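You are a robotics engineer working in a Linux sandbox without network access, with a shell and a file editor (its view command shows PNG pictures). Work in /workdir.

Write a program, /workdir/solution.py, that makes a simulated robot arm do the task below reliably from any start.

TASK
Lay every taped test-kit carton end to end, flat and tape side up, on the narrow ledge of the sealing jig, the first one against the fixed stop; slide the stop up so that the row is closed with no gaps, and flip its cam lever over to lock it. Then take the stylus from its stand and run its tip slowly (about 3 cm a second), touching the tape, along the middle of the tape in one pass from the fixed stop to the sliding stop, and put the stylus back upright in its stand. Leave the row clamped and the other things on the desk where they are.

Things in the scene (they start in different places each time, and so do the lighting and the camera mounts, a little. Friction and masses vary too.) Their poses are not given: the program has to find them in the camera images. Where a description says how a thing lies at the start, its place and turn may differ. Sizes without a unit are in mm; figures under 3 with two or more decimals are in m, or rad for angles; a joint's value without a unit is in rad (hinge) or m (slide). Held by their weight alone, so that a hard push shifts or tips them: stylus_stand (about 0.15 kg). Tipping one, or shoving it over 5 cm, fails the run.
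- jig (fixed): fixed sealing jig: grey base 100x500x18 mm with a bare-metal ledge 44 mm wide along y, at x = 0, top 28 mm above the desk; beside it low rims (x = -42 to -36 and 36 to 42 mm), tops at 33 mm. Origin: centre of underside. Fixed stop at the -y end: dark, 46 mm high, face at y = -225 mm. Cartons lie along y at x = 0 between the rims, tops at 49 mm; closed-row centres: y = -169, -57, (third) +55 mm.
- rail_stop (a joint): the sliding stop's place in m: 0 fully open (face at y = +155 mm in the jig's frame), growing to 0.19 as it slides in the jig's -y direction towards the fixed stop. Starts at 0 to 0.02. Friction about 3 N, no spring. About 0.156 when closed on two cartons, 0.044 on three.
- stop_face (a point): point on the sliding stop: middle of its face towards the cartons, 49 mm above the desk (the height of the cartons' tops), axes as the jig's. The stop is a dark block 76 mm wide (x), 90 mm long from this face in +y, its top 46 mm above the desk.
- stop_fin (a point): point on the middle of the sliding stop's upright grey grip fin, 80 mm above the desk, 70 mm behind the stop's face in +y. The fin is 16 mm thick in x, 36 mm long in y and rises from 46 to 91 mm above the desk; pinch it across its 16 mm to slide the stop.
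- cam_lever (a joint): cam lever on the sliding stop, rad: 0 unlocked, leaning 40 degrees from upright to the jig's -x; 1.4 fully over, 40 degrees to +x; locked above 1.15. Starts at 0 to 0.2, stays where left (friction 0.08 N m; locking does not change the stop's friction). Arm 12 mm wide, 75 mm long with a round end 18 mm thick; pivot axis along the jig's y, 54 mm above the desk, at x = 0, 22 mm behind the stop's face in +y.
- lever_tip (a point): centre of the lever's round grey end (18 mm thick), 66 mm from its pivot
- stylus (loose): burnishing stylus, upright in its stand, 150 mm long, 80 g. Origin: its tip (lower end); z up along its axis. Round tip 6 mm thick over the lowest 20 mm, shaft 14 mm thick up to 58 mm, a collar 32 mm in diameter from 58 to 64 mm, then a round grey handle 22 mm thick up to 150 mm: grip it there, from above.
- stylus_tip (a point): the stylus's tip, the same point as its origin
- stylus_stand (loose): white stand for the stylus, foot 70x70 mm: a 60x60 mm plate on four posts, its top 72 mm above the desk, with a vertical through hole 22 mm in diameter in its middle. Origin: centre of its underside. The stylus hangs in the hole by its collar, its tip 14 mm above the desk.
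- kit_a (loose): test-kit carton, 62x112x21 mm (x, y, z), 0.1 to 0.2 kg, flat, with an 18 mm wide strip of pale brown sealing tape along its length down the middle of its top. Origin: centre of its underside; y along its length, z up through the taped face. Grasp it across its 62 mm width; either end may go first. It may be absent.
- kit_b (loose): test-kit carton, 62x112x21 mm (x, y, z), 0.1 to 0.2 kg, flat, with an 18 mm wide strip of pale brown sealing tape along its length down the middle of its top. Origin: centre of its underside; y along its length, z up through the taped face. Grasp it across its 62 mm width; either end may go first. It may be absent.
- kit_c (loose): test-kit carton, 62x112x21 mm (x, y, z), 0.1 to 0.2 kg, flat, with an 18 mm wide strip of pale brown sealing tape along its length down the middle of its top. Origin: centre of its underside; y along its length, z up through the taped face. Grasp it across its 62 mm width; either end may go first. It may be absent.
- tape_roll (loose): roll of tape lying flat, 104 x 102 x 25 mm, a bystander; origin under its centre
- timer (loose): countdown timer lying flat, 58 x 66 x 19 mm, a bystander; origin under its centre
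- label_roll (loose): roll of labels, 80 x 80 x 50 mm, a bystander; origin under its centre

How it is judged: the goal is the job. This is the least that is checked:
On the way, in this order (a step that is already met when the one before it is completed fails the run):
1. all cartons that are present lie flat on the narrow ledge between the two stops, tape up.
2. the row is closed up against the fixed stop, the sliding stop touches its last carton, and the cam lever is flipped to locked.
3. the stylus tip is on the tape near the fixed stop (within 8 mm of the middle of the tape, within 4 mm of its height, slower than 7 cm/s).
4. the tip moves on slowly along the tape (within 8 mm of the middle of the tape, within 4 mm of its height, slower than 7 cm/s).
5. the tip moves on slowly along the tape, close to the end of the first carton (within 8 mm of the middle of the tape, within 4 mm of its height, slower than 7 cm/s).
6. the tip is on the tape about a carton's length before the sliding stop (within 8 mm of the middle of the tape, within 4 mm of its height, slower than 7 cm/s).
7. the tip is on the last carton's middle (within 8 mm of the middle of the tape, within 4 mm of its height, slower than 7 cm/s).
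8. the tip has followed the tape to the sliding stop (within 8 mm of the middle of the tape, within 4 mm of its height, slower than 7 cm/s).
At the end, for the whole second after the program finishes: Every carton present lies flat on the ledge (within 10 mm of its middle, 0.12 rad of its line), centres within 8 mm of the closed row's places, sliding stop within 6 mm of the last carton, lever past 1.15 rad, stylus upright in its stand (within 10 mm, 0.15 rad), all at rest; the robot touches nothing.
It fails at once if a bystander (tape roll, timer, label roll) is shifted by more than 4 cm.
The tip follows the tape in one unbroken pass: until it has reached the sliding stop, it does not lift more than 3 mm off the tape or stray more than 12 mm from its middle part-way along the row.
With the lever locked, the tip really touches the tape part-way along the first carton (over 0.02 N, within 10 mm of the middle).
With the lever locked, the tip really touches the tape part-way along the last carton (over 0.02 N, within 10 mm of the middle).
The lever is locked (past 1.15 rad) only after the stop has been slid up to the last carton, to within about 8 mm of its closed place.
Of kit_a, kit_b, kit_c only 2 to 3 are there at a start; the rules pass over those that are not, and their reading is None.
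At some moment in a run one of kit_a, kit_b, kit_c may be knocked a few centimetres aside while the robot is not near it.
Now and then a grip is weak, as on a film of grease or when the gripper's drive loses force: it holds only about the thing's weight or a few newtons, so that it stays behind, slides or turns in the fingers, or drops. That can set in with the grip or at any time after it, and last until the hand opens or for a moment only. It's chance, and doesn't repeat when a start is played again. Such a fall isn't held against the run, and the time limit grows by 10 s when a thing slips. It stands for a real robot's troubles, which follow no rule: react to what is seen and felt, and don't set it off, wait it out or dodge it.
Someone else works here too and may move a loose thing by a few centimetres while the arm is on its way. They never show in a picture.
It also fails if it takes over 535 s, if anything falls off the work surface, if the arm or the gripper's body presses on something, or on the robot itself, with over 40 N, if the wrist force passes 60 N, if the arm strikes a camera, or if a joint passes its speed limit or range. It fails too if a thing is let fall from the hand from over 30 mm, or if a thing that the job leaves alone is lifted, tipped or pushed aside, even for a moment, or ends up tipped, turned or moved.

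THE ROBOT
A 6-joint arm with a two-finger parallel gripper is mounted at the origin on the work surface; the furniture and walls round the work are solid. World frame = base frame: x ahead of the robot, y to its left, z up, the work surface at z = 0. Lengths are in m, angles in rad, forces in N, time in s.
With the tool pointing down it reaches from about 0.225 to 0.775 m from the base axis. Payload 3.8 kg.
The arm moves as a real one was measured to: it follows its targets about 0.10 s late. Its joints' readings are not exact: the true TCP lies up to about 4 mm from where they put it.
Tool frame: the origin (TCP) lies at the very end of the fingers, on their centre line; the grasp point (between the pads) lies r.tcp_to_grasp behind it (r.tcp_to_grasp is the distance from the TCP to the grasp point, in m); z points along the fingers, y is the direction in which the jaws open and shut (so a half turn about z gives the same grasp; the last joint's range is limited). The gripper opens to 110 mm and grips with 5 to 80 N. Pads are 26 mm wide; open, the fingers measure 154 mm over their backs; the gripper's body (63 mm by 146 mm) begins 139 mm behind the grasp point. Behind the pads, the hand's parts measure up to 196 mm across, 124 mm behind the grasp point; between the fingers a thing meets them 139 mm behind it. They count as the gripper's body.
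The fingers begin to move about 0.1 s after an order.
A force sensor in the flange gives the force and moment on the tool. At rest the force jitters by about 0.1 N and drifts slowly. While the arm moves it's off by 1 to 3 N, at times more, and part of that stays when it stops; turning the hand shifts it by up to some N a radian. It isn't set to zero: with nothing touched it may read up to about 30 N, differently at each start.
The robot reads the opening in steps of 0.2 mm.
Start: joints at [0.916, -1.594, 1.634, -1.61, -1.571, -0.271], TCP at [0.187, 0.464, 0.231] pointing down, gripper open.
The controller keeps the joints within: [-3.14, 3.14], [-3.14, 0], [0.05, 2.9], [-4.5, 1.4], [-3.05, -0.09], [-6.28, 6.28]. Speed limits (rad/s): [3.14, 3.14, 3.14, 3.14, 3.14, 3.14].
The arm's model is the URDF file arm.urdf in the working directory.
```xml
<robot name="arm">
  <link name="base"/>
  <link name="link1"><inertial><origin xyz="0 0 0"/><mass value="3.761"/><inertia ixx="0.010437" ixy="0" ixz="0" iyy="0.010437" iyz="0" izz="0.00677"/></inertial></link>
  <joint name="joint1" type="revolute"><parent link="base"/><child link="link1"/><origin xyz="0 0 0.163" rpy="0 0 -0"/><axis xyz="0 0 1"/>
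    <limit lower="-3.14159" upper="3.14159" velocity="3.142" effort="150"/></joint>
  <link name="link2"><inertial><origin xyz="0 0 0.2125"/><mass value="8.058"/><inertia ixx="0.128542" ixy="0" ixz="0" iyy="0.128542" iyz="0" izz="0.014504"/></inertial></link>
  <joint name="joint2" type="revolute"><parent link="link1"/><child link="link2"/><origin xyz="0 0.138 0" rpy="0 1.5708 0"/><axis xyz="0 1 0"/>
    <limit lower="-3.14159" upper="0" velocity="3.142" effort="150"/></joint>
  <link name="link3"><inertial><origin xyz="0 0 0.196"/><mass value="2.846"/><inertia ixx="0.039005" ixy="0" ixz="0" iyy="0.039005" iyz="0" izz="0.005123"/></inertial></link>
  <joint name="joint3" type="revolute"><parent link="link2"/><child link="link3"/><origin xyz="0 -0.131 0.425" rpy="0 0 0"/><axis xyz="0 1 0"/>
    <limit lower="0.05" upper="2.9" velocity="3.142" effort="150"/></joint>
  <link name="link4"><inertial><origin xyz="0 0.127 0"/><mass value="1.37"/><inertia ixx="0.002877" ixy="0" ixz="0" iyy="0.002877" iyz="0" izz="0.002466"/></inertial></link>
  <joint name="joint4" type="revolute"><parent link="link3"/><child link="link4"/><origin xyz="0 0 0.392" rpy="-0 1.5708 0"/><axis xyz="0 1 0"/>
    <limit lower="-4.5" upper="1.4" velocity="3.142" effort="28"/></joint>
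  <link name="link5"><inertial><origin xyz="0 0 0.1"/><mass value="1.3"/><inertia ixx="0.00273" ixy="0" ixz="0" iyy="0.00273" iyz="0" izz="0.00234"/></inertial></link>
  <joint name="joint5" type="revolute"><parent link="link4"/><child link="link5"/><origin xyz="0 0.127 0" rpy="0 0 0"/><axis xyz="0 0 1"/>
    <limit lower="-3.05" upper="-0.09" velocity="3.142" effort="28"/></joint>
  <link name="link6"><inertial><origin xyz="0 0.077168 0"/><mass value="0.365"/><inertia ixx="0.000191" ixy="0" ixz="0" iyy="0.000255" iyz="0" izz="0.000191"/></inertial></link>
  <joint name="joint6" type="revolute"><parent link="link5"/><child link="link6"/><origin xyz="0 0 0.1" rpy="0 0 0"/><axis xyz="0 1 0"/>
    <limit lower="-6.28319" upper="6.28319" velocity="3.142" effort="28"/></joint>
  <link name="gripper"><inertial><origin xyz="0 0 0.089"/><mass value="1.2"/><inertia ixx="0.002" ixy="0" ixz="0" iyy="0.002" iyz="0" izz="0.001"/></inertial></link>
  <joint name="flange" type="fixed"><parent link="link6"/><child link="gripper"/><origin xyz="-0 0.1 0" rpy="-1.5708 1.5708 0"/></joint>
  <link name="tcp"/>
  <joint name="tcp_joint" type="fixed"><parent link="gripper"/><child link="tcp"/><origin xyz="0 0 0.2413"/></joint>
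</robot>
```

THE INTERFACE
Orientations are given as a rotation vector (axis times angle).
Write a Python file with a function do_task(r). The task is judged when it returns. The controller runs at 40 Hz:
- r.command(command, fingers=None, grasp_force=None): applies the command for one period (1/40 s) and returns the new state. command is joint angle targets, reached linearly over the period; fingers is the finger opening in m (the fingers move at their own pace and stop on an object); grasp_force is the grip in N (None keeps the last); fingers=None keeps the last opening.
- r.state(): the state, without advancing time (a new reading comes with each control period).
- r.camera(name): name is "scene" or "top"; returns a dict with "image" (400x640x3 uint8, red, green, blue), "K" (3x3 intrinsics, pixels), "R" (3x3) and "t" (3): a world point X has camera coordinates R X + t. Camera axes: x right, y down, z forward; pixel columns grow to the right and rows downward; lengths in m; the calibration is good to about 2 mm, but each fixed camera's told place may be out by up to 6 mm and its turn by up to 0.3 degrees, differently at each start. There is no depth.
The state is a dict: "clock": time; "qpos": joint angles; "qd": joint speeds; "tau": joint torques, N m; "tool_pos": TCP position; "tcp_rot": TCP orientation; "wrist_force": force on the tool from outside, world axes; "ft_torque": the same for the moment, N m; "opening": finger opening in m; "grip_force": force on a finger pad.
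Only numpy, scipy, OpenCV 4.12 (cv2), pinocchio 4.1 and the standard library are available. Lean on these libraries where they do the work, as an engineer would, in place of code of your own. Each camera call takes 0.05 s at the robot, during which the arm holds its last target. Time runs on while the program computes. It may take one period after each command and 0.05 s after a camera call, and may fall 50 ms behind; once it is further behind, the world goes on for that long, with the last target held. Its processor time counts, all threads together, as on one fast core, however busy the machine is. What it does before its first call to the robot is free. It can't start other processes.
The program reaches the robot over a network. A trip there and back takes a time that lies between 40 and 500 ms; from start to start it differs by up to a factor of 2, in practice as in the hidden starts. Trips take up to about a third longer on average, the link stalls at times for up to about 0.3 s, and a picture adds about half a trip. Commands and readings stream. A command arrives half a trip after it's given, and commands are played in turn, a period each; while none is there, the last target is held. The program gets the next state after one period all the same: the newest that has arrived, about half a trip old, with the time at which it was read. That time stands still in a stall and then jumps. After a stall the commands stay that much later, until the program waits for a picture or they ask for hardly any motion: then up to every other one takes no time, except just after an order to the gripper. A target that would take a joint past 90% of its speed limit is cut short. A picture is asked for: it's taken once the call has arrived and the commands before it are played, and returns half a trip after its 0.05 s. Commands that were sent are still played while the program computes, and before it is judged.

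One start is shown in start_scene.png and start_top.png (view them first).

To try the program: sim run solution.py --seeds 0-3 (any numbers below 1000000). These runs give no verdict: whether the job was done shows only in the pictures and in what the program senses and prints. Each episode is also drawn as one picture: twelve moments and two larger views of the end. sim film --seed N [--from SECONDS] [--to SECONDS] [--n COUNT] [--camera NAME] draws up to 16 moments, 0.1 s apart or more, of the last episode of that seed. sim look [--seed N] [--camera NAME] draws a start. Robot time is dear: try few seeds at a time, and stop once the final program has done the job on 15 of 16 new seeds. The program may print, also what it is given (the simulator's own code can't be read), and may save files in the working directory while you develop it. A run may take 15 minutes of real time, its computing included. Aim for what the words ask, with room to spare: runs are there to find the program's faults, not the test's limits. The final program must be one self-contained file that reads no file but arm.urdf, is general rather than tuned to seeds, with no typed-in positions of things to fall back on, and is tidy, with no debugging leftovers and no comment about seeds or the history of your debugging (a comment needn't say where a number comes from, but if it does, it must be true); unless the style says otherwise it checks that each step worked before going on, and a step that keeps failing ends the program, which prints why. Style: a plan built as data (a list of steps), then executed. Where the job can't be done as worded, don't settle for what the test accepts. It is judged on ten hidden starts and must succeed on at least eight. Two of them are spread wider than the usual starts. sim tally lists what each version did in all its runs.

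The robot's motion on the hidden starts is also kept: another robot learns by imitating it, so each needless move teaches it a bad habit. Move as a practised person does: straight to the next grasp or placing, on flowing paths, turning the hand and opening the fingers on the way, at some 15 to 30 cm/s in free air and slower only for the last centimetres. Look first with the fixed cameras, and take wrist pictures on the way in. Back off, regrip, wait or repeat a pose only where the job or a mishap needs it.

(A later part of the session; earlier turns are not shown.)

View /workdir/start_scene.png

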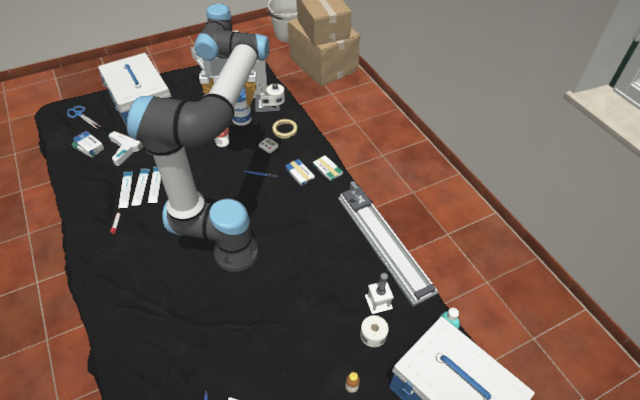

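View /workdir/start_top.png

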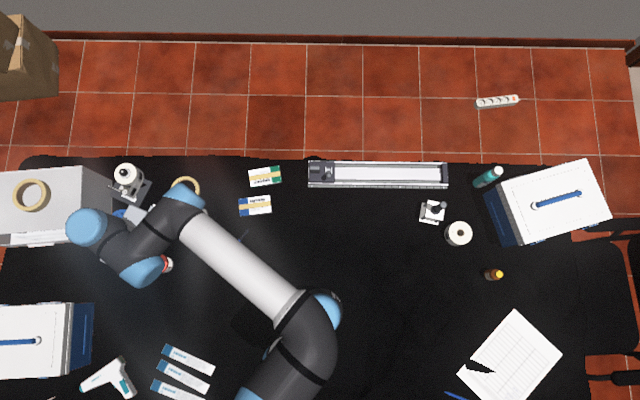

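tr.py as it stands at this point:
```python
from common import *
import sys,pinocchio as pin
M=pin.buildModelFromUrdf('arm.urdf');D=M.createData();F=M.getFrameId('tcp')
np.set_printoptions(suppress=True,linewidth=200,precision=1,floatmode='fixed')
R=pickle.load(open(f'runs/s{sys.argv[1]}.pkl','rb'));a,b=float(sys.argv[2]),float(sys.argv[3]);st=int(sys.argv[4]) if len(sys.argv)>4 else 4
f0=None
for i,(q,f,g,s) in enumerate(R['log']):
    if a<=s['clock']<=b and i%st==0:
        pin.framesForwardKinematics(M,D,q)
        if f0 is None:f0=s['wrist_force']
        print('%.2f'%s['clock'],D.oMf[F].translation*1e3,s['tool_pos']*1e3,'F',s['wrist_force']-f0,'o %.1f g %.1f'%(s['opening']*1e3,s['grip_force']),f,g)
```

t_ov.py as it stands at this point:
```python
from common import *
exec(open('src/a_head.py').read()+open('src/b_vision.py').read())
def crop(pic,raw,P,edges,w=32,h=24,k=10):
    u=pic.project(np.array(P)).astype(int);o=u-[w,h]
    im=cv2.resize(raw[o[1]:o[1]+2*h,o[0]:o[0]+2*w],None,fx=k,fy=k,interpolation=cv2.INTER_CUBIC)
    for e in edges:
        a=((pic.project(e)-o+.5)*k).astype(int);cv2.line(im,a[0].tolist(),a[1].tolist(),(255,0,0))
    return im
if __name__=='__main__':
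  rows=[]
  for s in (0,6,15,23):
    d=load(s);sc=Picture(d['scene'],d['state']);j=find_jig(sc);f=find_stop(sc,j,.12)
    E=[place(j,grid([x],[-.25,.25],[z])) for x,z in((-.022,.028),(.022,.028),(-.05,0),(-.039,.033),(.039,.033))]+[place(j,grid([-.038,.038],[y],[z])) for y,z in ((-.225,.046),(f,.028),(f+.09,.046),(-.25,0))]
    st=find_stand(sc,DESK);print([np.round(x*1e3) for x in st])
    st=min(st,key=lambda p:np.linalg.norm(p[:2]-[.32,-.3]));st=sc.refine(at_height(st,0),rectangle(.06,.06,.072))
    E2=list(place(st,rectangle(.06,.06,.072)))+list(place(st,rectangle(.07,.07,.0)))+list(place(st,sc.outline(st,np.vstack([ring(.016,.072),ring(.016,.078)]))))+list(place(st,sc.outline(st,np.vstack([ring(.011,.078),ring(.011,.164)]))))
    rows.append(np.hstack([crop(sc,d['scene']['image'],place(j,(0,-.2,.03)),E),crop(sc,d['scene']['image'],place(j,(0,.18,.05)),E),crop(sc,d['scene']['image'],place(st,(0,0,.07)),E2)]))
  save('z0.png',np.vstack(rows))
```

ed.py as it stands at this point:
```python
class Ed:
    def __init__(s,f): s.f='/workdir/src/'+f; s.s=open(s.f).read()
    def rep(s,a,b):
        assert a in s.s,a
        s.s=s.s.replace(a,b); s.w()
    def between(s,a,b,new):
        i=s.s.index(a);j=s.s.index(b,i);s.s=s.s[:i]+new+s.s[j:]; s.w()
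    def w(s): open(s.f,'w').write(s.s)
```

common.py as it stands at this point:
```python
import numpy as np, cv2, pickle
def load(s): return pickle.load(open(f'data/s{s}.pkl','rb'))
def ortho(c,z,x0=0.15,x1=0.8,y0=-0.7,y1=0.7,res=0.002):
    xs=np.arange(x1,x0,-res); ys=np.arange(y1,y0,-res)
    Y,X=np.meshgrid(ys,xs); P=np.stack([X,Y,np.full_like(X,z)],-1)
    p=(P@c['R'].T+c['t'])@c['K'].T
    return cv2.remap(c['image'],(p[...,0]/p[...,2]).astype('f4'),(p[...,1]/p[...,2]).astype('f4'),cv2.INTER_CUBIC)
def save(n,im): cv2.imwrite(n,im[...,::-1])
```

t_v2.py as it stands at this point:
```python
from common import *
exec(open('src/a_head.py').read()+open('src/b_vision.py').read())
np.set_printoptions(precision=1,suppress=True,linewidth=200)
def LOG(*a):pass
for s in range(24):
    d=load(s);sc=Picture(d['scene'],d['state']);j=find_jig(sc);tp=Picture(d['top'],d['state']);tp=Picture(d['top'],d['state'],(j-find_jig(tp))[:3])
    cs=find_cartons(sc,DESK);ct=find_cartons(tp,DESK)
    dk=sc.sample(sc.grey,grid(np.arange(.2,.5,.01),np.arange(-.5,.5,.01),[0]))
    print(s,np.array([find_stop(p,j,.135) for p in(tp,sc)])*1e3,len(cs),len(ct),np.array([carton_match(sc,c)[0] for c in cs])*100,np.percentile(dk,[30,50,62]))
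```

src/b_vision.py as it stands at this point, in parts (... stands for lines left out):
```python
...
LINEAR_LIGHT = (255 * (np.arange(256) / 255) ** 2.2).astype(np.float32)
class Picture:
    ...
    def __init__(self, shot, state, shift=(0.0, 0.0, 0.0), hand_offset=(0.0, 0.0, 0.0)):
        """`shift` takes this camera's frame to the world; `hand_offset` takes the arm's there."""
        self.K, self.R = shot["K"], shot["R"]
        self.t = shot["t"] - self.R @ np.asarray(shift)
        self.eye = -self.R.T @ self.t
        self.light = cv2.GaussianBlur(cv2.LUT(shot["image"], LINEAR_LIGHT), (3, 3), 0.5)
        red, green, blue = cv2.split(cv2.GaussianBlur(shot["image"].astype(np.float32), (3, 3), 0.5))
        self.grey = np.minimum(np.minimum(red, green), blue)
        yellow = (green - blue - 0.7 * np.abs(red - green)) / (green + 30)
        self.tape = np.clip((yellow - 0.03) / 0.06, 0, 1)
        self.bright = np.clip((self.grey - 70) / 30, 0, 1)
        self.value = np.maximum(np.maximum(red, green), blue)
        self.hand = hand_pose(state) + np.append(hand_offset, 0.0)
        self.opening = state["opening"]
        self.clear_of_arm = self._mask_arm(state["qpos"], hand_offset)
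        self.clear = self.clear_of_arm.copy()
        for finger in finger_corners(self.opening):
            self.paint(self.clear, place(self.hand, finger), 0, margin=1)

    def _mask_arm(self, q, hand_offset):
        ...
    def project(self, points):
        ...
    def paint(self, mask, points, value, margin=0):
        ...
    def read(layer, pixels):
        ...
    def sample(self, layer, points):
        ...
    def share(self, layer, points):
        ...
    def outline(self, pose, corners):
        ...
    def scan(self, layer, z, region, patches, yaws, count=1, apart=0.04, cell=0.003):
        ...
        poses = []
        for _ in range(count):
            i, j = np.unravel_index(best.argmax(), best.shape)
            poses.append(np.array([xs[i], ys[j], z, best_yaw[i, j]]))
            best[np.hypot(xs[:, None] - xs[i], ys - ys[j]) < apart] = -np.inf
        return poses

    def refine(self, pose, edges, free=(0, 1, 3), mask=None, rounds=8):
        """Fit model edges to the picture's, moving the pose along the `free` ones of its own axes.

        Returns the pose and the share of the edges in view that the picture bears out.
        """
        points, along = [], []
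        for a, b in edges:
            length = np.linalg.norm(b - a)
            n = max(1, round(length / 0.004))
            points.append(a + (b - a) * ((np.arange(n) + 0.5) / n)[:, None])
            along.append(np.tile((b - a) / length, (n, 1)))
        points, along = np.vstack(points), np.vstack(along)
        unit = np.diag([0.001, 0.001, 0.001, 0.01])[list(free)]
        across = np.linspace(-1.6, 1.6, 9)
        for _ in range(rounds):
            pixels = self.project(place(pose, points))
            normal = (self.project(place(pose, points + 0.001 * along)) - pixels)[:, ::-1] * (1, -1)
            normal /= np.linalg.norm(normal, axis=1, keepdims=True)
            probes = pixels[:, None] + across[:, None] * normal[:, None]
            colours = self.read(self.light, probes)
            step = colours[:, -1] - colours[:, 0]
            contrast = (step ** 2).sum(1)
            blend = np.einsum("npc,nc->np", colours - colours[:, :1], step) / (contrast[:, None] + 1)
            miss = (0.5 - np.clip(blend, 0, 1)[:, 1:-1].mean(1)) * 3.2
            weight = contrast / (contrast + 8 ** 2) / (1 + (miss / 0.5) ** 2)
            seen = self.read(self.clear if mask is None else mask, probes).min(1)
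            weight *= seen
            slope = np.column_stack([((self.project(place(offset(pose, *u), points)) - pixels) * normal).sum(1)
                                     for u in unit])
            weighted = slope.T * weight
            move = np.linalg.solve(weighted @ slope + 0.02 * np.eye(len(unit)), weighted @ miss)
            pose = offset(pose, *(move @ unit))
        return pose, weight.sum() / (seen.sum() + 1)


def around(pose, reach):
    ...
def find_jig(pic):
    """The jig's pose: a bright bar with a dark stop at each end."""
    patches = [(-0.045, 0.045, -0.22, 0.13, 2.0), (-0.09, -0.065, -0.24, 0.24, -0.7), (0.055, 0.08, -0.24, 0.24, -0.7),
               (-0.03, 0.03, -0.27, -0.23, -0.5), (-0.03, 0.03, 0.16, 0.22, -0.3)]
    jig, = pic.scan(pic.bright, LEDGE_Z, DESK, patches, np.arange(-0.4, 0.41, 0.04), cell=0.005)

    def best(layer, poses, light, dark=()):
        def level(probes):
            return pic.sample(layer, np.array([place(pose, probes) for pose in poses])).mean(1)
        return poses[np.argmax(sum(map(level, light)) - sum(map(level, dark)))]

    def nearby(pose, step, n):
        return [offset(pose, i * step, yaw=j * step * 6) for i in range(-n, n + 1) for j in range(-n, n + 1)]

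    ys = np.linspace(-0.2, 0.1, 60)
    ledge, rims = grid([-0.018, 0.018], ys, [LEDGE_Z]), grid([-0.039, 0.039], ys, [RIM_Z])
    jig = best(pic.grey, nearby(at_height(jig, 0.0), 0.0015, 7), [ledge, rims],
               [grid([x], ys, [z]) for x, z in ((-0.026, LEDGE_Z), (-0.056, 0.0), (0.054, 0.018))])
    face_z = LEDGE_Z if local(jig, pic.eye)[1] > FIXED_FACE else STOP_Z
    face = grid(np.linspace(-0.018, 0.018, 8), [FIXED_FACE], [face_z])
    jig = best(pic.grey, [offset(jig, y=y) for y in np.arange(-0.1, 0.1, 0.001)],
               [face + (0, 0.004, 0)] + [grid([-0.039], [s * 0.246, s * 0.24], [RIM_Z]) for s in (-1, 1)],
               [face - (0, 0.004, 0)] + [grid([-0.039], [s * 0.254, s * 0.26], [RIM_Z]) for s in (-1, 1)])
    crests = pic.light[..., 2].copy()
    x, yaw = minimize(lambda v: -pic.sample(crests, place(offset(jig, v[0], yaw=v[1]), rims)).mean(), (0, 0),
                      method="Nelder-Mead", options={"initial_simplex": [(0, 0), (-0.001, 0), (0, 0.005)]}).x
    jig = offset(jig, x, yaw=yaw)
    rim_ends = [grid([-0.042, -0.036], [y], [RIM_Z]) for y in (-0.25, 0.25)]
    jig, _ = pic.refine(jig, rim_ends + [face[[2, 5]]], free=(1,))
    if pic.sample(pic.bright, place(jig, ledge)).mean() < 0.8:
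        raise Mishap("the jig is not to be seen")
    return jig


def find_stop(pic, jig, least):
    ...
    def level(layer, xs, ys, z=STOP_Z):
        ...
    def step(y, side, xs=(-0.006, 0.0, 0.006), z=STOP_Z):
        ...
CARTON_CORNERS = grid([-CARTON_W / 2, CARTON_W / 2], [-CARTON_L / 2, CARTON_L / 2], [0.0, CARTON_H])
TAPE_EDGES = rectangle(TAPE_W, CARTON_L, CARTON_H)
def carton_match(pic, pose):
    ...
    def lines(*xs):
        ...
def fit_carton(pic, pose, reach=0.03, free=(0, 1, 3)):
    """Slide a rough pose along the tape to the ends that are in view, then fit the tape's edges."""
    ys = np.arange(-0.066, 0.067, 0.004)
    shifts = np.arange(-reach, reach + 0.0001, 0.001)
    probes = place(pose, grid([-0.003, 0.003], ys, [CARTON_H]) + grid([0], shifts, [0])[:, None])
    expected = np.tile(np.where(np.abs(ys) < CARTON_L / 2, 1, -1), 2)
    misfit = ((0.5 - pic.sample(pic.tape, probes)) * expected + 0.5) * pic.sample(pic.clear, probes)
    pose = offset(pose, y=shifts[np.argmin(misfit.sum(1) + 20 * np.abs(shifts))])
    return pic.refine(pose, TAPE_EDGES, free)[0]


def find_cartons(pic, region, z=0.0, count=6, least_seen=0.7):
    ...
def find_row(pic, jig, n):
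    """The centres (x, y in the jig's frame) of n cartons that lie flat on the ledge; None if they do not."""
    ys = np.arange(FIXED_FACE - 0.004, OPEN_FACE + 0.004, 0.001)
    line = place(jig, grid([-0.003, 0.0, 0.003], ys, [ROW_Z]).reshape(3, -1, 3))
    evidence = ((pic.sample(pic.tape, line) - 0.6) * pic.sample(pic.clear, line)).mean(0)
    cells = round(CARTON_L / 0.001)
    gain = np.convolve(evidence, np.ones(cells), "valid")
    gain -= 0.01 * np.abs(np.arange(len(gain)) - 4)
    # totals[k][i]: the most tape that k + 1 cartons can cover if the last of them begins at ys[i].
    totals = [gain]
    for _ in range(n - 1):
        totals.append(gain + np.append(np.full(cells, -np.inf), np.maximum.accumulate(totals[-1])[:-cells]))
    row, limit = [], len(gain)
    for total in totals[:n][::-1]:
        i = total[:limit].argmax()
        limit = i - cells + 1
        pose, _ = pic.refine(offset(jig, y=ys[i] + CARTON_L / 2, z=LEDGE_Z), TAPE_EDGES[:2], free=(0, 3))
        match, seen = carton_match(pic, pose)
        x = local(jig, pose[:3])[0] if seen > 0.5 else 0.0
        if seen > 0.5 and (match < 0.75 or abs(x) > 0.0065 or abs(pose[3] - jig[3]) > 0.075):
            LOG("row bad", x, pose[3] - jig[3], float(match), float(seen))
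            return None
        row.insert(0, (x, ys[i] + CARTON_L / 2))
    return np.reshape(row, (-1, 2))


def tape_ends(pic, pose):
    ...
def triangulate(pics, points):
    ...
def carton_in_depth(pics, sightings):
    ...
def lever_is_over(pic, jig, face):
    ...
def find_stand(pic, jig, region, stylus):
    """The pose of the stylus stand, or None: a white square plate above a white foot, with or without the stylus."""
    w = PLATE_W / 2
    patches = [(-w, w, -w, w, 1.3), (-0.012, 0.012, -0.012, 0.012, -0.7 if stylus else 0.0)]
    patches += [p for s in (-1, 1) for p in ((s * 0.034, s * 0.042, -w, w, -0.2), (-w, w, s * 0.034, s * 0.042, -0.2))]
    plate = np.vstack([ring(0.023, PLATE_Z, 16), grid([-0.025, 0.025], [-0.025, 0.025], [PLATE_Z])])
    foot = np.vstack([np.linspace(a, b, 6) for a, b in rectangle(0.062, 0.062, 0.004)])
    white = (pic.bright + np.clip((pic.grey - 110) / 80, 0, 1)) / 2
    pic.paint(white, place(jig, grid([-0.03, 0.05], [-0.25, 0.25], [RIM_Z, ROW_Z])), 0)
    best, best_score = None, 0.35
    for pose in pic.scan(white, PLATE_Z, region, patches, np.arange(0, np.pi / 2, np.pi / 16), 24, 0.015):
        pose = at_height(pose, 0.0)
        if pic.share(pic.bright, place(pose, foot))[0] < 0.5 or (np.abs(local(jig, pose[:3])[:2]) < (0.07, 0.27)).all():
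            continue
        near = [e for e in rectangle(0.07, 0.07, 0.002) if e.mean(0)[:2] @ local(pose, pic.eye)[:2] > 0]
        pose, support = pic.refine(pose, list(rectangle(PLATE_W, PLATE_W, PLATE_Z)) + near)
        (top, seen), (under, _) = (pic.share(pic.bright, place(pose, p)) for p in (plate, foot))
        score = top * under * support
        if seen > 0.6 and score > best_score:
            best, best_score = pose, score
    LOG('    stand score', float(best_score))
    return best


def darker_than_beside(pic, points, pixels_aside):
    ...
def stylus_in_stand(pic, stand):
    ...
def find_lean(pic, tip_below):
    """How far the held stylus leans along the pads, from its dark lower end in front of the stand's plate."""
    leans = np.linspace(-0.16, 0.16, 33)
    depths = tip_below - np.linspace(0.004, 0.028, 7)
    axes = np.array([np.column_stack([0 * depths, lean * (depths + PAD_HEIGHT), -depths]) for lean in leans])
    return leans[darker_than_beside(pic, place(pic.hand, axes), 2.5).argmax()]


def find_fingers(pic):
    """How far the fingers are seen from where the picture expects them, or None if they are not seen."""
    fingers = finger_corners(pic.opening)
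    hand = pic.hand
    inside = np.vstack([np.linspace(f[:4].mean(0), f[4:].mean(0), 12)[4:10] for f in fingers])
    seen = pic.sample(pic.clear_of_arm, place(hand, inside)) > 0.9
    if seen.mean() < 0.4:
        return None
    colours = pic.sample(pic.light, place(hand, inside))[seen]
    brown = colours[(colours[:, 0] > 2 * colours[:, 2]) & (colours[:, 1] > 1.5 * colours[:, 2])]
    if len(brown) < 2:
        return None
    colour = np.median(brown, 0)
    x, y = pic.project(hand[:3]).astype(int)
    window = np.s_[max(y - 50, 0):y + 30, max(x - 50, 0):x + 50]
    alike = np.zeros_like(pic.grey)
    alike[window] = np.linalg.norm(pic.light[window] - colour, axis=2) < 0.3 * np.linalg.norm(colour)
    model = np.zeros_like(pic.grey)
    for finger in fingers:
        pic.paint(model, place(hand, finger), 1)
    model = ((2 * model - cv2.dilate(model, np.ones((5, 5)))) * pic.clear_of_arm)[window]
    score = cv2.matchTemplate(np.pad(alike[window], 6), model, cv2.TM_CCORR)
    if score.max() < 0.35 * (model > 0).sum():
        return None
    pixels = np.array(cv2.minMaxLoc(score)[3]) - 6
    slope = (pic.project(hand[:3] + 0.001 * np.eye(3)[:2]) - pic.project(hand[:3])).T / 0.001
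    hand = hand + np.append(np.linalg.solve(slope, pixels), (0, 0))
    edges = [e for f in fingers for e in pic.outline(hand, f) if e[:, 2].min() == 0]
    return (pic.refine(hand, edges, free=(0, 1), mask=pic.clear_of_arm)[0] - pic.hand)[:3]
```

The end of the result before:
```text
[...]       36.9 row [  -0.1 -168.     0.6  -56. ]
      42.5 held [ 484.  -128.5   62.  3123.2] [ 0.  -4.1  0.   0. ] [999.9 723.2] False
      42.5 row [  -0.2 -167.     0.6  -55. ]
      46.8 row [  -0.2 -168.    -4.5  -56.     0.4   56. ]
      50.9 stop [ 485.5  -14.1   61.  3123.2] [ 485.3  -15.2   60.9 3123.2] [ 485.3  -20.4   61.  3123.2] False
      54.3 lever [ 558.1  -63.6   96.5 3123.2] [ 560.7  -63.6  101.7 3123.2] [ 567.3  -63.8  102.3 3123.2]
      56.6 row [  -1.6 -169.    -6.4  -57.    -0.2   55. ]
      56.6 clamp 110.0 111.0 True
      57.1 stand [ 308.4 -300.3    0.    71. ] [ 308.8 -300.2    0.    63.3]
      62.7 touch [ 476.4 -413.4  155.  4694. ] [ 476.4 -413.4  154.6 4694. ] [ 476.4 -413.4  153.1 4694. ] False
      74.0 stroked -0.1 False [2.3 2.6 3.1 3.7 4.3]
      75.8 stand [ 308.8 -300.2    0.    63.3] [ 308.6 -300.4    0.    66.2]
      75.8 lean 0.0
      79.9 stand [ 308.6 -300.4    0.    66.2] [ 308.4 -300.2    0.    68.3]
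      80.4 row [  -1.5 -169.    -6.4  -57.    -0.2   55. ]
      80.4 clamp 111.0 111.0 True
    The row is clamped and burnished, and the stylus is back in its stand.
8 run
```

```bash
cd /workdir; grep -A40 '^seed 10:' out.txt | grep 'fingers\|survey\|hover'; grep -A45 '^seed 15:' out.txt | grep 'fingers\|survey'; python tr.py 10 33.4 36.6 5; python tr.py 15 36.9 38.9 4;python tr.py 15 43.8 45.3 4; python tr.py 11 11.5 13.5 4
python - <<'E'
from t_ov import *
ims=[]
for sd,i in ((10,2),(10,4),(10,6),(15,8),(15,-3),(11,3)):
    n,c,s,k=pickle.load(open(f'runs/s{sd}.pkl','rb'))['pics'][i];p=Picture(c,s);f=find_fingers(p);print(f);p=Picture(c,s,hand_offset=f if f is not None else np.zeros(3))
    E=[e for F in finger_corners(p.opening) for e in place(p.hand,p.outline(p.hand,F))]
    ims.append(crop(p,c['image'],p.hand[:3]+(0,0,.02),E,32,28))
save('z0.png',np.vstack([np.hstack(ims[:3]),np.hstack(ims[3:])]))
E
```

View /workdir/z0.png

```text
       0.5 survey [ 490.9 -187.3    0.   -59.9] 145.0 [ 317.3 -366.1    0.   201.3] [442.2 407.7   0.  611.4] [ 375.1  300.5    0.  1146.6]
       3.1 fingers [  375.1   300.5    65.  -1995.1] [10.5 13.3  0. ]
       3.1 hover [ 375.1  300.5    0.  1146.6] [ 375.4  300.8    0.  1135.2]
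      15.3 fingers [  442.2   407.7    65.  -2530.2] [10.3  9.9  0. ]
      15.3 hover [442.2 407.7   0.  611.4] [443.4 408.7   0.  645.4]
      25.9 fingers [ 503.6   27.3  106.  3081.7] [  5.3 -20.9   0. ]
       0.6 survey [ 460.7 -179.6    0.   -72.7] 135.0 [ 303.3 -339.     0.  1350.6] [449.  377.5   0.  145.4] [ 346.   299.5    0.  3036.3] [ 430.5  161.6    0.  1428.1]
       3.9 fingers [ 430.5  161.6   65.  1428.1] [-7.7 -3.8  0. ]
       3.9 hover [ 430.5  161.6    0.  1428.1] [ 430.5  163.1    0.  1409.5]
       0.5 survey [ 482.7 -157.9    0.   -77.8] 150.0 [ 279.3 -344.2    0.  1481.8] [351.5 286.1   0.  239.3] [ 458.2  195.9    0.  2832.1] [467.4 374.9   0.  -29.1]
       3.7 fingers [ 458.2  195.8   65.  2832.1] [6.1 0.2 0. ]
      15.1 fingers [  351.6   286.1    65.  -2900.7] [7.6 1.8 0. ]
      26.2 fingers [ 467.   373.7   65.  3117.5] [ 6.5 -0.2  0. ]
      36.2 fingers [ 499.8   61.4  106.  3063.8] [23.2 -1.7  0. ]
      42.6 fingers [ 498.7   64.5  106.  3063.8] [18.2 -8.2  0. ]
      49.1 fingers [ 492.5   55.   106.  3063.8] [ 7.7 -9.3  0. ]
      59.8 fingers [ 496.9   25.6  106.  3063.8] [ 11.1 -16.    0. ]
33.47 [ 512.8 -148.9  111.3] [ 475.8 -145.6   98.8] F [0.0 0.0 0.0] o 80.0 g 0.0 None None
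33.60 [ 522.7 -149.5  111.2] [ 484.6 -147.1  103.0] F [-0.0 -0.1 -0.0] o 80.0 g 0.0 None None
33.73 [ 532.5 -150.1  109.5] [ 493.7 -147.7  107.0] F [ 0.1  0.3 -0.4] o 80.0 g 0.0 None None
33.84 [ 541.7 -150.8  106.6] [ 502.5 -148.3  109.7] F [ 0.3 -0.6 -0.1] o 80.0 g 0.0 None None
33.98 [ 548.9 -151.2  103.7] [ 512.9 -148.9  111.2] F [-0.4  0.2 -0.4] o 80.0 g 0.0 None None
34.09 [ 552.8 -151.5  102.4] [ 522.1 -149.5  111.1] F [-0.0 -0.1  0.0] o 80.0 g 0.0 None None
34.23 [ 554.8 -151.7  102.3] [ 532.5 -150.2  109.5] F [-1.0 -0.3  0.4] o 80.0 g 0.0 None None
34.35 [ 556.6 -151.8  102.3] [ 541.6 -150.8  106.6] F [-0.3  0.3 -0.2] o 80.0 g 0.0 None None
34.48 [ 558.4 -151.9  102.3] [ 548.6 -151.2  103.8] F [-0.4 -0.2 -0.2] o 80.0 g 0.0 None None
34.58 [ 560.1 -152.0  102.3] [ 552.2 -151.5  102.6] F [-0.2 -0.5 -0.4] o 80.0 g 0.0 None None
34.73 [ 561.9 -152.2  102.3] [ 554.8 -151.6  102.3] F [-0.1  0.3 -0.4] o 80.0 g 0.0 None None
34.85 [ 563.6 -152.3  102.3] [ 556.6 -151.8  102.3] F [-0.6 -0.0 -0.1] o 80.0 g 0.0 None None
34.98 [ 565.4 -152.4  102.3] [ 558.4 -151.9  102.3] F [-0.2  0.4  0.1] o 80.0 g 0.0 None None
35.10 [ 567.2 -152.5  102.3] [ 560.1 -152.0  102.3] F [-0.1 -0.6 -0.3] o 80.0 g 0.0 None None
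35.22 [ 568.9 -152.6  102.3] [ 561.8 -152.1  102.3] F [-0.5 -0.2  0.2] o 80.0 g 0.0 None None
35.34 [ 570.4 -152.8  102.3] [ 563.5 -152.3  102.3] F [-0.8 -0.2 -0.1] o 80.0 g 0.0 None None
35.47 [ 571.2 -152.8  102.3] [ 565.3 -152.4  102.3] F [-0.8 -0.3  0.0] o 80.0 g 0.0 None None
35.58 [ 571.4 -152.8  102.3] [ 566.9 -152.5  102.3] F [ 0.1 -0.3 -0.3] o 80.0 g 0.0 None None
35.72 [ 571.4 -152.8  102.3] [ 568.8 -152.6  102.3] F [-0.1  0.0 -0.2] o 80.0 g 0.0 None None
35.84 [ 571.4 -152.8  102.3] [ 570.3 -152.7  102.3] F [ 0.3 -0.0 -0.2] o 80.0 g 0.0 None None
35.98 [ 571.4 -152.8  102.3] [ 571.2 -152.8  102.3] F [-0.2  0.1  0.4] o 80.0 g 0.0 None None
36.09 [ 571.4 -152.8  102.3] [ 571.4 -152.8  102.3] F [-0.4 -0.2  0.1] o 80.0 g 0.0 None None
36.23 [ 571.4 -152.8  102.3] [ 571.4 -152.8  102.3] F [-0.4  0.1  0.2] o 80.0 g 0.0 0.08 5.0
36.34 [ 571.4 -152.8  102.6] [ 571.4 -152.8  102.3] F [-0.2  0.0  0.2] o 80.0 g 0.0 None None
36.48 [ 571.4 -152.8  105.8] [ 571.4 -152.8  102.3] F [-0.3 -0.0  0.3] o 80.0 g 0.0 None None
36.58 [ 571.4 -152.8  116.2] [ 571.4 -152.8  102.3] F [-0.5  0.1  0.2] o 80.0 g 0.0 None None
36.99 [493.3  61.2 102.7] [494.7  61.0 106.0] F [0.0 0.0 0.0] o 40.0 g 0.0 None None
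37.09 [490.5  61.5  95.5] [494.7  61.0 106.0] F [0.3 0.3 0.2] o 40.0 g 0.0 None None
37.19 [486.2  62.0  84.8] [494.7  61.0 106.0] F [-0.0 -0.1 -0.2] o 40.0 g 0.0 None None
37.29 [481.8  62.5  73.8] [494.6  61.1 105.8] F [ 0.2  0.2 -0.2] o 40.0 g 0.0 None None
37.40 [478.5  62.9  65.6] [494.1  61.1 104.4] F [ 0.7 -0.4  0.5] o 40.0 g 0.0 None None
37.49 [477.0  63.1  61.9] [492.5  61.3 100.3] F [ 0.9 -0.2  1.0] o 40.0 g 0.0 None None
37.58 [476.7  63.1  61.0] [489.5  61.6  92.6] F [ 1.4 -0.6  0.6] o 40.0 g 0.0 None None
37.69 [476.7  63.1  61.0] [484.7  62.2  81.0] F [ 1.6 -0.7  0.1] o 40.0 g 0.0 0.0 13.0
37.78 [476.7  63.1  61.0] [481.5  62.6  71.9] F [ 8.6 -0.6  6.0] o 40.0 g 4.3 0.0 13.0
37.89 [476.7  63.1  61.0] [480.9  62.6  66.2] F [17.3 -1.4 13.1] o 40.2 g 8.9 0.0 13.0
37.98 [476.7  63.1  61.0] [480.5  62.6  64.2] F [18.0 -2.1 13.0] o 41.2 g 9.0 0.0 13.0
38.09 [476.7  63.1  61.0] [480.7  62.5  63.8] F [20.9 -1.7 15.6] o 40.4 g 10.3 0.0 13.0
38.19 [476.7  63.1  61.0] [481.2  62.5  63.9] F [26.4 -2.3 12.2] o 38.8 g 13.0 0.0 13.0
38.28 [476.7  63.1  61.0] [481.2  62.5  63.9] F [26.8 -2.1 12.3] o 38.8 g 13.0 0.08 None
38.38 [476.7  63.1  61.0] [481.2  62.5  63.8] F [26.6 -2.0 12.2] o 38.8 g 13.0 0.08 None
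38.49 [476.7  63.1  61.1] [481.2  62.5  63.8] F [26.7 -1.9 12.4] o 38.8 g 13.0 None None
38.59 [476.7  63.1  62.6] [481.2  62.5  63.8] F [26.2 -2.4 12.3] o 38.8 g 13.0 None None
38.69 [476.7  63.1  67.8] [481.2  62.5  63.8] F [26.4 -2.4 12.3] o 38.8 g 13.0 None None
38.78 [476.7  63.1  77.8] [477.1  63.0  61.5] F [ 0.4  0.1 -1.0] o 61.7 g 0.0 None None
38.89 [476.7  63.1  90.3] [476.7  63.1  61.1] F [ 0.6  0.1 -0.1] o 78.2 g 0.0 None None
43.86 [480.8  71.3  64.6] [477.1  66.3 104.5] F [0.0 0.0 0.0] o 40.0 g 0.0 None None
43.96 [481.1  71.7  61.6] [477.6  66.9  99.8] F [ 0.6  0.2 -0.2] o 40.0 g 0.0 None None
44.05 [481.2  71.8  61.0] [478.5  67.9  91.8] F [ 1.0 -1.0 -0.7] o 40.0 g 0.0 None None
44.16 [481.2  71.8  61.0] [481.3  69.1  80.8] F [10.0 -1.1  7.1] o 40.0 g 4.6 0.0 13.0
44.26 [481.2  71.8  61.0] [482.1  70.4  70.8] F [ 9.5 -2.2  5.4] o 40.2 g 4.4 0.0 13.0
44.35 [481.2  71.8  61.0] [482.4  71.1  65.1] F [ 8.2 -1.0  4.9] o 40.2 g 3.9 0.0 13.0
44.46 [481.2  71.8  61.0] [482.5  71.5  62.4] F [ 7.5 -1.3  4.8] o 40.0 g 3.7 0.0 13.0
44.56 [481.2  71.8  61.0] [482.5  71.5  62.0] F [ 7.3 -1.6  4.6] o 40.0 g 3.5 0.0 13.0
44.66 [481.2  71.8  61.0] [484.1  71.4  62.4] F [26.6 -2.6 -8.7] o 34.9 g 13.0 0.0 13.0
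44.76 [481.2  71.8  61.0] [484.2  71.3  62.3] F [26.4 -2.1 -7.6] o 34.7 g 13.0 0.0 13.0
44.86 [481.2  71.8  61.0] [484.2  71.3  62.3] F [26.4 -1.9 -7.5] o 34.7 g 13.0 0.08 None
44.96 [481.2  71.8  61.0] [484.2  71.3  62.3] F [26.3 -2.0 -7.3] o 34.7 g 13.0 None None
45.04 [481.2  71.8  61.6] [484.2  71.3  62.3] F [26.4 -1.9 -7.4] o 34.7 g 13.0 None None
45.16 [481.2  71.8  64.6] [484.2  71.3  62.3] F [26.3 -2.0 -7.2] o 34.7 g 13.0 None None
45.26 [481.2  71.8  72.3] [483.8  71.4  62.2] F [ 7.8 -0.4 -0.3] o 37.8 g 3.3 None None
11.52 [ 457.3 -329.5   39.5] [ 457.2 -330.9   64.3] F [0.0 0.0 0.0] o 61.1 g 9.0 0.06 9.0
11.62 [ 457.2 -330.5   38.2] [ 457.2 -329.5   58.9] F [ 0.2  0.4 -0.3] o 61.1 g 9.0 0.06 9.0
11.72 [ 457.1 -332.1   37.8] [ 457.2 -329.1   52.4] F [ 0.1 -0.3 -0.3] o 61.1 g 9.0 0.06 9.0
11.79 [ 456.9 -334.0   37.7] [ 457.2 -329.0   48.7] F [ 0.3 -0.4  0.0] o 61.1 g 9.0 0.06 9.0
11.92 [ 456.8 -335.5   37.7] [ 457.2 -329.0   43.5] F [-0.3  0.0 -0.4] o 61.1 g 9.0 0.06 9.0
12.02 [ 456.8 -336.3   37.7] [ 457.2 -329.2   40.8] F [0.1 0.0 0.2] o 61.1 g 9.0 0.06 9.0
12.12 [ 456.8 -336.6   37.7] [ 457.1 -329.7   38.9] F [-0.0  0.5 -0.1] o 61.1 g 9.0 0.06 9.0
12.22 [ 456.8 -336.6   37.7] [ 457.1 -331.0   37.9] F [-0.5 -0.5  0.0] o 61.1 g 9.0 0.06 9.0
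12.32 [ 456.8 -336.6   37.7] [ 457.0 -332.7   37.6] F [ 0.0 -0.1 -0.9] o 61.1 g 9.0 0.074 None
12.42 [ 456.8 -336.6   37.7] [ 456.8 -334.4   37.6] F [-0.0 -0.1 -0.5] o 61.1 g 9.0 0.078 None
12.52 [ 456.8 -336.6   38.3] [ 456.7 -335.7   37.6] F [-0.7  0.3 -1.0] o 61.1 g 9.0 0.078 None
12.62 [ 456.8 -336.6   41.3] [ 456.7 -336.4   37.6] F [-0.4  0.0 -0.8] o 61.1 g 9.0 0.078 None
12.71 [ 456.8 -336.4   49.0] [ 456.7 -336.5   37.6] F [-0.2  0.1 -1.2] o 61.1 g 9.0 0.078 None
12.82 [ 456.8 -334.2   60.0] [ 456.7 -336.6   37.6] F [-0.1  0.1  0.2] o 69.1 g 0.0 0.078 None
12.93 [ 457.0 -325.3   70.5] [ 456.7 -336.6   37.7] F [-0.5  0.3  0.1] o 73.5 g 0.0 0.078 None
13.03 [ 457.4 -307.1   78.8] [ 456.7 -336.6   37.9] F [-0.3  0.4  0.2] o 77.2 g 0.0 0.078 None
13.12 [ 457.9 -283.4   85.7] [ 456.7 -336.5   39.4] F [-0.6  0.5  0.1] o 77.8 g 0.0 0.078 None
13.22 [ 458.4 -258.3   92.2] [ 456.6 -336.4   44.4] F [-1.1 -0.6 -0.4] o 78.0 g 0.0 0.078 None
13.32 [ 458.9 -233.1   98.7] [ 456.7 -335.7   52.7] F [-0.3 -0.8 -0.6] o 78.0 g 0.0 0.078 None
13.43 [ 459.5 -207.9  105.2] [ 456.9 -330.6   64.5] F [ 0.8 -1.5 -0.1] o 78.0 g 0.0 0.078 None
[0.01047496 0.01326979 0.        ]
[0.01024235 0.00996774 0.        ]
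[0.00776793 0.0058222  0.        ]
[ 0.00507056 -0.00154884  0.        ]
[ 0.00441702 -0.00204513  0.        ]
[-0.00933615 -0.00501325  0.        ]
```

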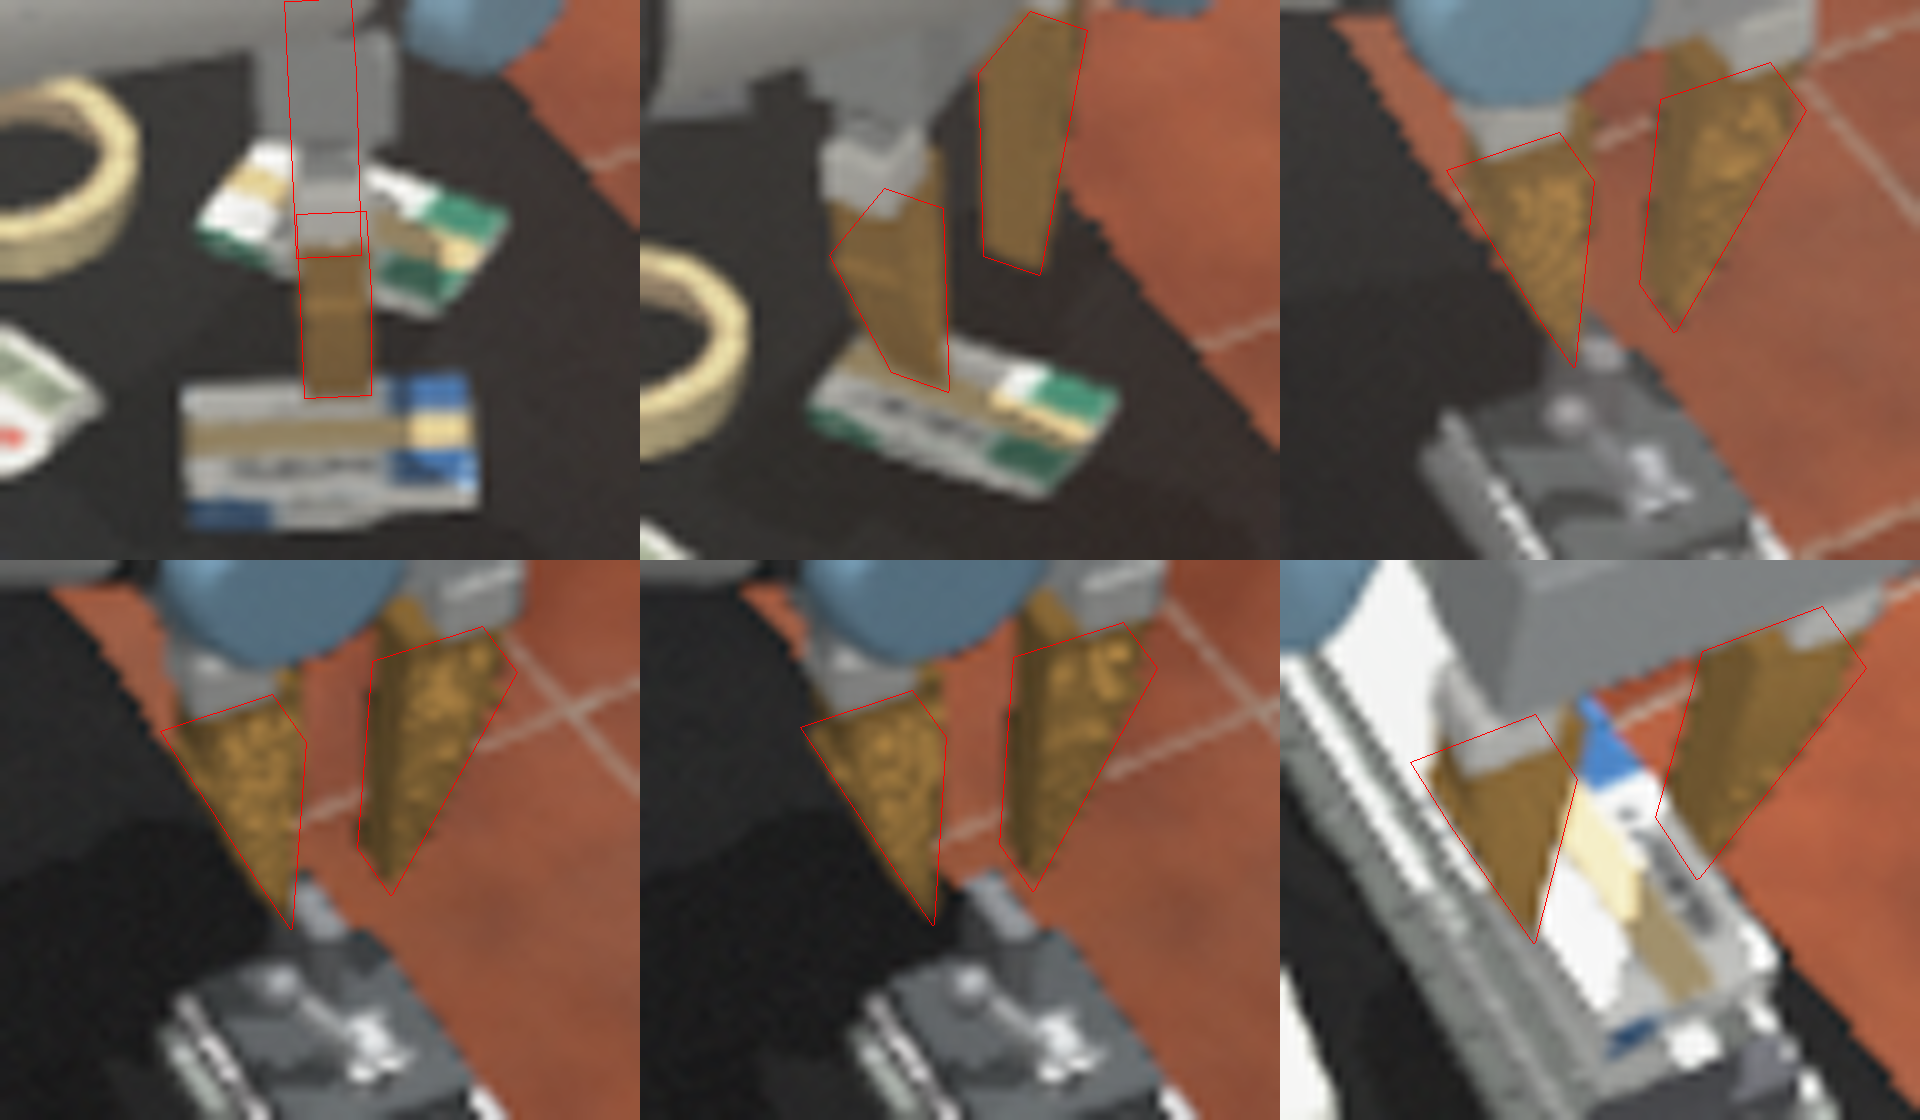

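```bash
cd /workdir; python - <<'E'
from ed import Ed
v=Ed('b_vision.py');t=Ed('d_task.py')
v.rep("        self.value =","        self.yellow = self.light @ np.float32([0.5, 0.5, -1])  # nil on white, grey and black alike\n        self.value =")
v.rep("yellow = (green - blue - 0.7 * np.abs(red - green)) / (green + 30)\n        self.tape = np.clip((yellow - 0.03) / 0.06, 0, 1)","tan = (green - blue - 0.7 * np.abs(red - green)) / (green + 30)\n        self.tape = np.clip((tan - 0.03) / 0.06, 0, 1)  # the brown fingers are in this class too")
v.rep("def refine(self, pose, edges, free=(0, 1, 3), mask=None, rounds=8):","def refine(self, layer, pose, edges, free=(0, 1, 3), mask=None):")
v.rep("range(rounds)","range(8)")
v.rep("colours = self.read(self.light, probes)","colours = np.atleast_3d(self.read(layer, probes))")
v.rep("contrast + 8 ** 2","contrast + 20 * step.shape[1]")
v.rep("pic.refine(jig, rim","pic.refine(pic.light, jig, rim");v.rep("pic.refine(pose, TAPE","pic.refine(pic.yellow, pose, TAPE");v.rep("pic.refine(offset(jig","pic.refine(pic.yellow, offset(jig");v.rep("pic.refine(pose, list(","pic.refine(pic.light, pose, list(")
i=v.s.index("def find_fingers")
v.s=v.s[:i]+'''def find_fingers(pic):
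    """Where the empty hand is seen, or None: two brown wedges near where the picture expects them."""
    fingers, hand = finger_corners(pic.opening), pic.hand
    x, y = pic.project(hand[:3]).astype(int)
    window = np.s_[max(y - 50, 0):y + 30, max(x - 50, 0):x + 50]
    brown = (pic.tape * (pic.light[..., 2] < 0.34 * pic.light[..., 0]))[window]
    model = np.zeros_like(pic.grey)
    for finger in fingers:
        pic.paint(model, place(hand, finger), 1)
    low = np.zeros_like(model)
    pic.paint(low, place(hand, grid([-0.1, 0.1], [-0.03, 0.03], [-0.02, 0.06])), 1)
    model = ((2 * model - cv2.dilate(model, np.ones((5, 5)))) * low * pic.clear_of_arm)[window]
    score = cv2.matchTemplate(np.pad(brown, 6), model, cv2.TM_CCORR)
    if score.max() < 0.4 * (model > 0).sum() or (model > 0).sum() < 40:
        return None
    slope = (pic.project(hand[:3] + 0.001 * np.eye(3)[:2]) - pic.project(hand[:3])).T / 0.001
    hand = hand + np.append(np.linalg.solve(slope, np.array(cv2.minMaxLoc(score)[3]) - 6), (0, 0))
    edges = [e for f in fingers for e in pic.outline(hand, f) if e[:, 2].min() == 0]
    hand, support = pic.refine(pic.light, hand, edges, free=(0, 1), mask=pic.clear_of_arm)
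    LOG("    fingers", float(score.max() / (model > 0).sum()), float(support))
    return hand if support > 0.4 else None


''';v.w()
E
cat > t_f2.py <<'E'
from common import *
exec(open('src/a_head.py').read()+open('src/b_vision.py').read())
np.set_printoptions(precision=1,suppress=True,linewidth=220)
last=[0]
def LOG(*a):last[0]=a[1:]
for sd in range(4,18):
    R=pickle.load(open(f'runs/s{sd}.pkl','rb'));out=[]
    for k,pi,a in R['notes']:
        if a[0]=='fingers':
            n,c,s,_=R['pics'][pi-1];res=[]
            for o in ((0,0,0),(.006,.006,0),(-.006,.003,0),(.003,-.006,0)):
                f=find_fingers(Picture(c,s,hand_offset=np.array(o)));res.append(np.full(2,np.nan) if f is None else (f[:2]-s['tool_pos'][:2])*1e3)
            out.append('y%d %s±%.1f (%.2f %.2f)'%(s['tool_pos'][1]*1e3,res[0],np.ptp(res,axis=0).max(),*last[0]))
    print(sd,' | '.join(out))
    out=[]
    for k,pi,a in R['notes']:
        if a[0]=='held':
            n,c,s,_=R['pics'][pi-1];p=Picture(c,s,hand_offset=np.append(a[1][:2]-s['tool_pos'][:2],0))
            new=fit_carton(p,a[1],.015,(0,1))-a[1]-a[2]
            L=[l[3] for l in R['log'][k:k+220]];low=[x for x in L if x['tool_pos'][2]<.046]
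            if not low: continue
            y0=low[0]['tool_pos'][1];f0=low[0]['wrist_force'][1];h=[x for x in low if x['wrist_force'][1]-f0>3.5]
            out.append('slid %s new-old %s'%('%.1f'%((y0-h[0]['tool_pos'][1])*1e3) if h else None,new[:2]*1e3))
    print('       ',' | '.join(out))
E
python t_f2.py
```

```text
4 y226 [-7.9 -1. ]±0.1 (0.79 0.67) | y336 [-5.2  0.5]±0.3 (0.79 0.66) | y474 [-7.6  0.6]±0.1 (0.82 0.69) | y42 [-6.1 -0.6]±0.0 (0.82 0.71) | y-318 [-5.6 -0.2]±0.7 (0.81 0.62)
        slid 6.6 new-old [-0.3  0.6] | slid 0.6 new-old [0.1 0.4] | slid 7.8 new-old [1.  0.6]
5 y154 [-0.9 -1.4]±0.1 (0.84 0.65) | y290 [-0.1 -1.8]±0.1 (0.82 0.79) | y393 [-0.5 -1.8]±0.2 (0.84 0.71) | y57 [-0.1 -1.8]±0.4 (0.83 0.69) | y-364 [ 0.9 -1.6]±0.4 (0.89 0.73)
        slid 4.8 new-old [-0.8 -0.2] | slid 7.8 new-old [-0.1  0.3] | slid 7.7 new-old [0.2 0.4]
6 y200 [5.9 7.1]±0.5 (0.80 0.73) | y338 [5.5 5.7]±0.5 (0.84 0.70) | y21 [5.3 4. ]±0.2 (0.84 0.70) | y-359 [2.8 1.5]±0.2 (0.79 0.62)
        slid 6.2 new-old [-0. -0.] | slid 40.5 new-old [-0.2 -0.3]
7 y351 [0.  0.9]±0.4 (0.84 0.63) | y434 [0.4 0.1]±0.2 (0.85 0.65) | y70 [-1.5 -1.3]±0.1 (0.82 0.79) | y-311 [-2.8 -0.3]±0.2 (0.88 0.68)
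        slid 6.3 new-old [-0.  -0.1] | slid 7.9 new-old [-0.1  0.4]
8 y207 [10.  -2.5]±0.2 (0.85 0.74) | y332 [10.4 -3.8]±0.2 (0.82 0.70) | y61 [10.3 -2.7]±0.3 (0.81 0.71) | y-313 [ 7.4 -4.7]±0.4 (0.88 0.63)
        slid 6.2 new-old [0.1 0.8] | slid 6.1 new-old [-0.1 -0.2]
9 y255 [ 2.2 11.5]±0.1 (0.86 0.77) | y361 [3.  9.4]±0.1 (0.81 0.67) | y389 [ 3.1 11.9]±0.3 (0.85 0.71) | y32 [3.6 9.8]±0.4 (0.83 0.71) | y-277 [0.6 6.8]±0.2 (0.90 0.80)
        slid 6.1 new-old [ 0.  -0.2] | slid 6.7 new-old [ 0.1 -0.7] | slid 6.3 new-old [ 1.2 -0.5]
10 y300 [10.5 13.3]±0.0 (0.70 0.85) | y394 [10.2 10. ]±0.2 (0.86 0.74) | y15 [7.8 5.9]±0.7 (0.83 0.66)
        slid None new-old [0.1 1.1] | slid 7.9 new-old [0.4 1.3]
11 y161 [-7.7 -3.9]±0.2 (0.83 0.74) | y303 [-8.3 -6.8]±0.0 (0.83 0.77) | y383 [-7.8 -5.6]±0.1 (0.82 0.74) | y29 [-8.7 -6. ]±0.0 (0.85 0.73) | y-333 [-7.9 -4.4]±0.1 (0.85 0.80)
        slid None new-old [0.2 6.9] | slid None new-old [0.2 8.8] | slid 13.9 new-old [0.2 1.9]
12 y161 [ 5.6 -2. ]±0.7 (0.69 0.70) | y275 [ 5.2 -5.7]±0.8 (0.59 0.66) | y311 [ 4.3 -6.5]±0.4 (0.85 0.61) | y69 [ 3.6 -7. ]±0.1 (0.83 0.69) | y-275 [ 3.1 -5. ]±0.3 (0.87 0.69)
        slid 4.7 new-old [-0.1 -0.1] | slid 8.2 new-old [ 0.1 -0.1] | slid 7.4 new-old [-0.  -0.5]
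13 y184 [3.2 0.8]±0.4 (0.85 0.82) | y297 [ 4. -0.]±0.1 (0.84 0.80) | y66 [ 2.1 -1.8]±0.1 (0.85 0.71) | y-266 [ 1.  -0.5]±0.3 (0.81 0.68)
        slid 5.6 new-old [-0.3  0.2] | slid 7.6 new-old [0.1 0.2]
14 y141 [ 2.9 11.5]±0.1 (0.78 0.81) | y285 [1.2 9.9]±0.1 (0.81 0.72) | y313 [ 3.1 12.4]±0.2 (0.83 0.75) | y18 [2.4 9.1]±0.2 (0.84 0.68) | y-309 [0.8 7.8]±0.3 (0.90 0.82)
        slid 0.2 new-old [-0.  1.] | slid 9.0 new-old [0.2 1.1] | slid 6.2 new-old [-0.2  0.3]
15 y195 [6.1 0.2]±0.9 (0.78 0.62) | y285 [7.5 1.6]±0.2 (0.81 0.74) | y372 [ 6.4 -0.2]±0.2 (0.83 0.69) | y61 [ 5.1 -1.1]±0.3 (0.84 0.65) | y66 [ 3.9 -2.3]±0.1 (0.83 0.67) | y71 [ 4.4 -2. ]±0.3 (0.82 0.64) | y45 [ 4.8 -1.9]±0.2 (0.82 0.67)
        slid 0.7 new-old [-0.  -0.1] | slid 8.1 new-old [0.  0.5] | slid 0.4 new-old [0.3 0.2]
16 y176 [6.4 4.2]±0.1 (0.83 0.75) | y300 [8.3 7.1]±0.2 (0.83 0.71) | y389 [9.  7.3]±0.7 (0.84 0.74) | y26 [6.3 3.1]±0.2 (0.85 0.74) | y-309 [4.6 3.8]±0.3 (0.90 0.79)
        slid 6.1 new-old [0.6 0. ] | slid 7.8 new-old [0.3 0.5] | slid None new-old [-0.4  1.1]
17 y183 [1.  4.5]±0.1 (0.86 0.74) | y283 [1.3 5.5]±0.2 (0.85 0.75) | y399 [1.2 6.7]±0.2 (0.85 0.64) | y398 [1.4 6.3]±1.0 (0.87 0.61) | y14 [0.8 3.5]±0.2 (0.83 0.76) | y-304 [1.1 3.7]±0.2 (0.88 0.82)
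        slid 6.3 new-old [-0.1  0.8] | slid 7.6 new-old [ 0.5 -0.6] | slid 8.0 new-old [0.1 0. ]
```

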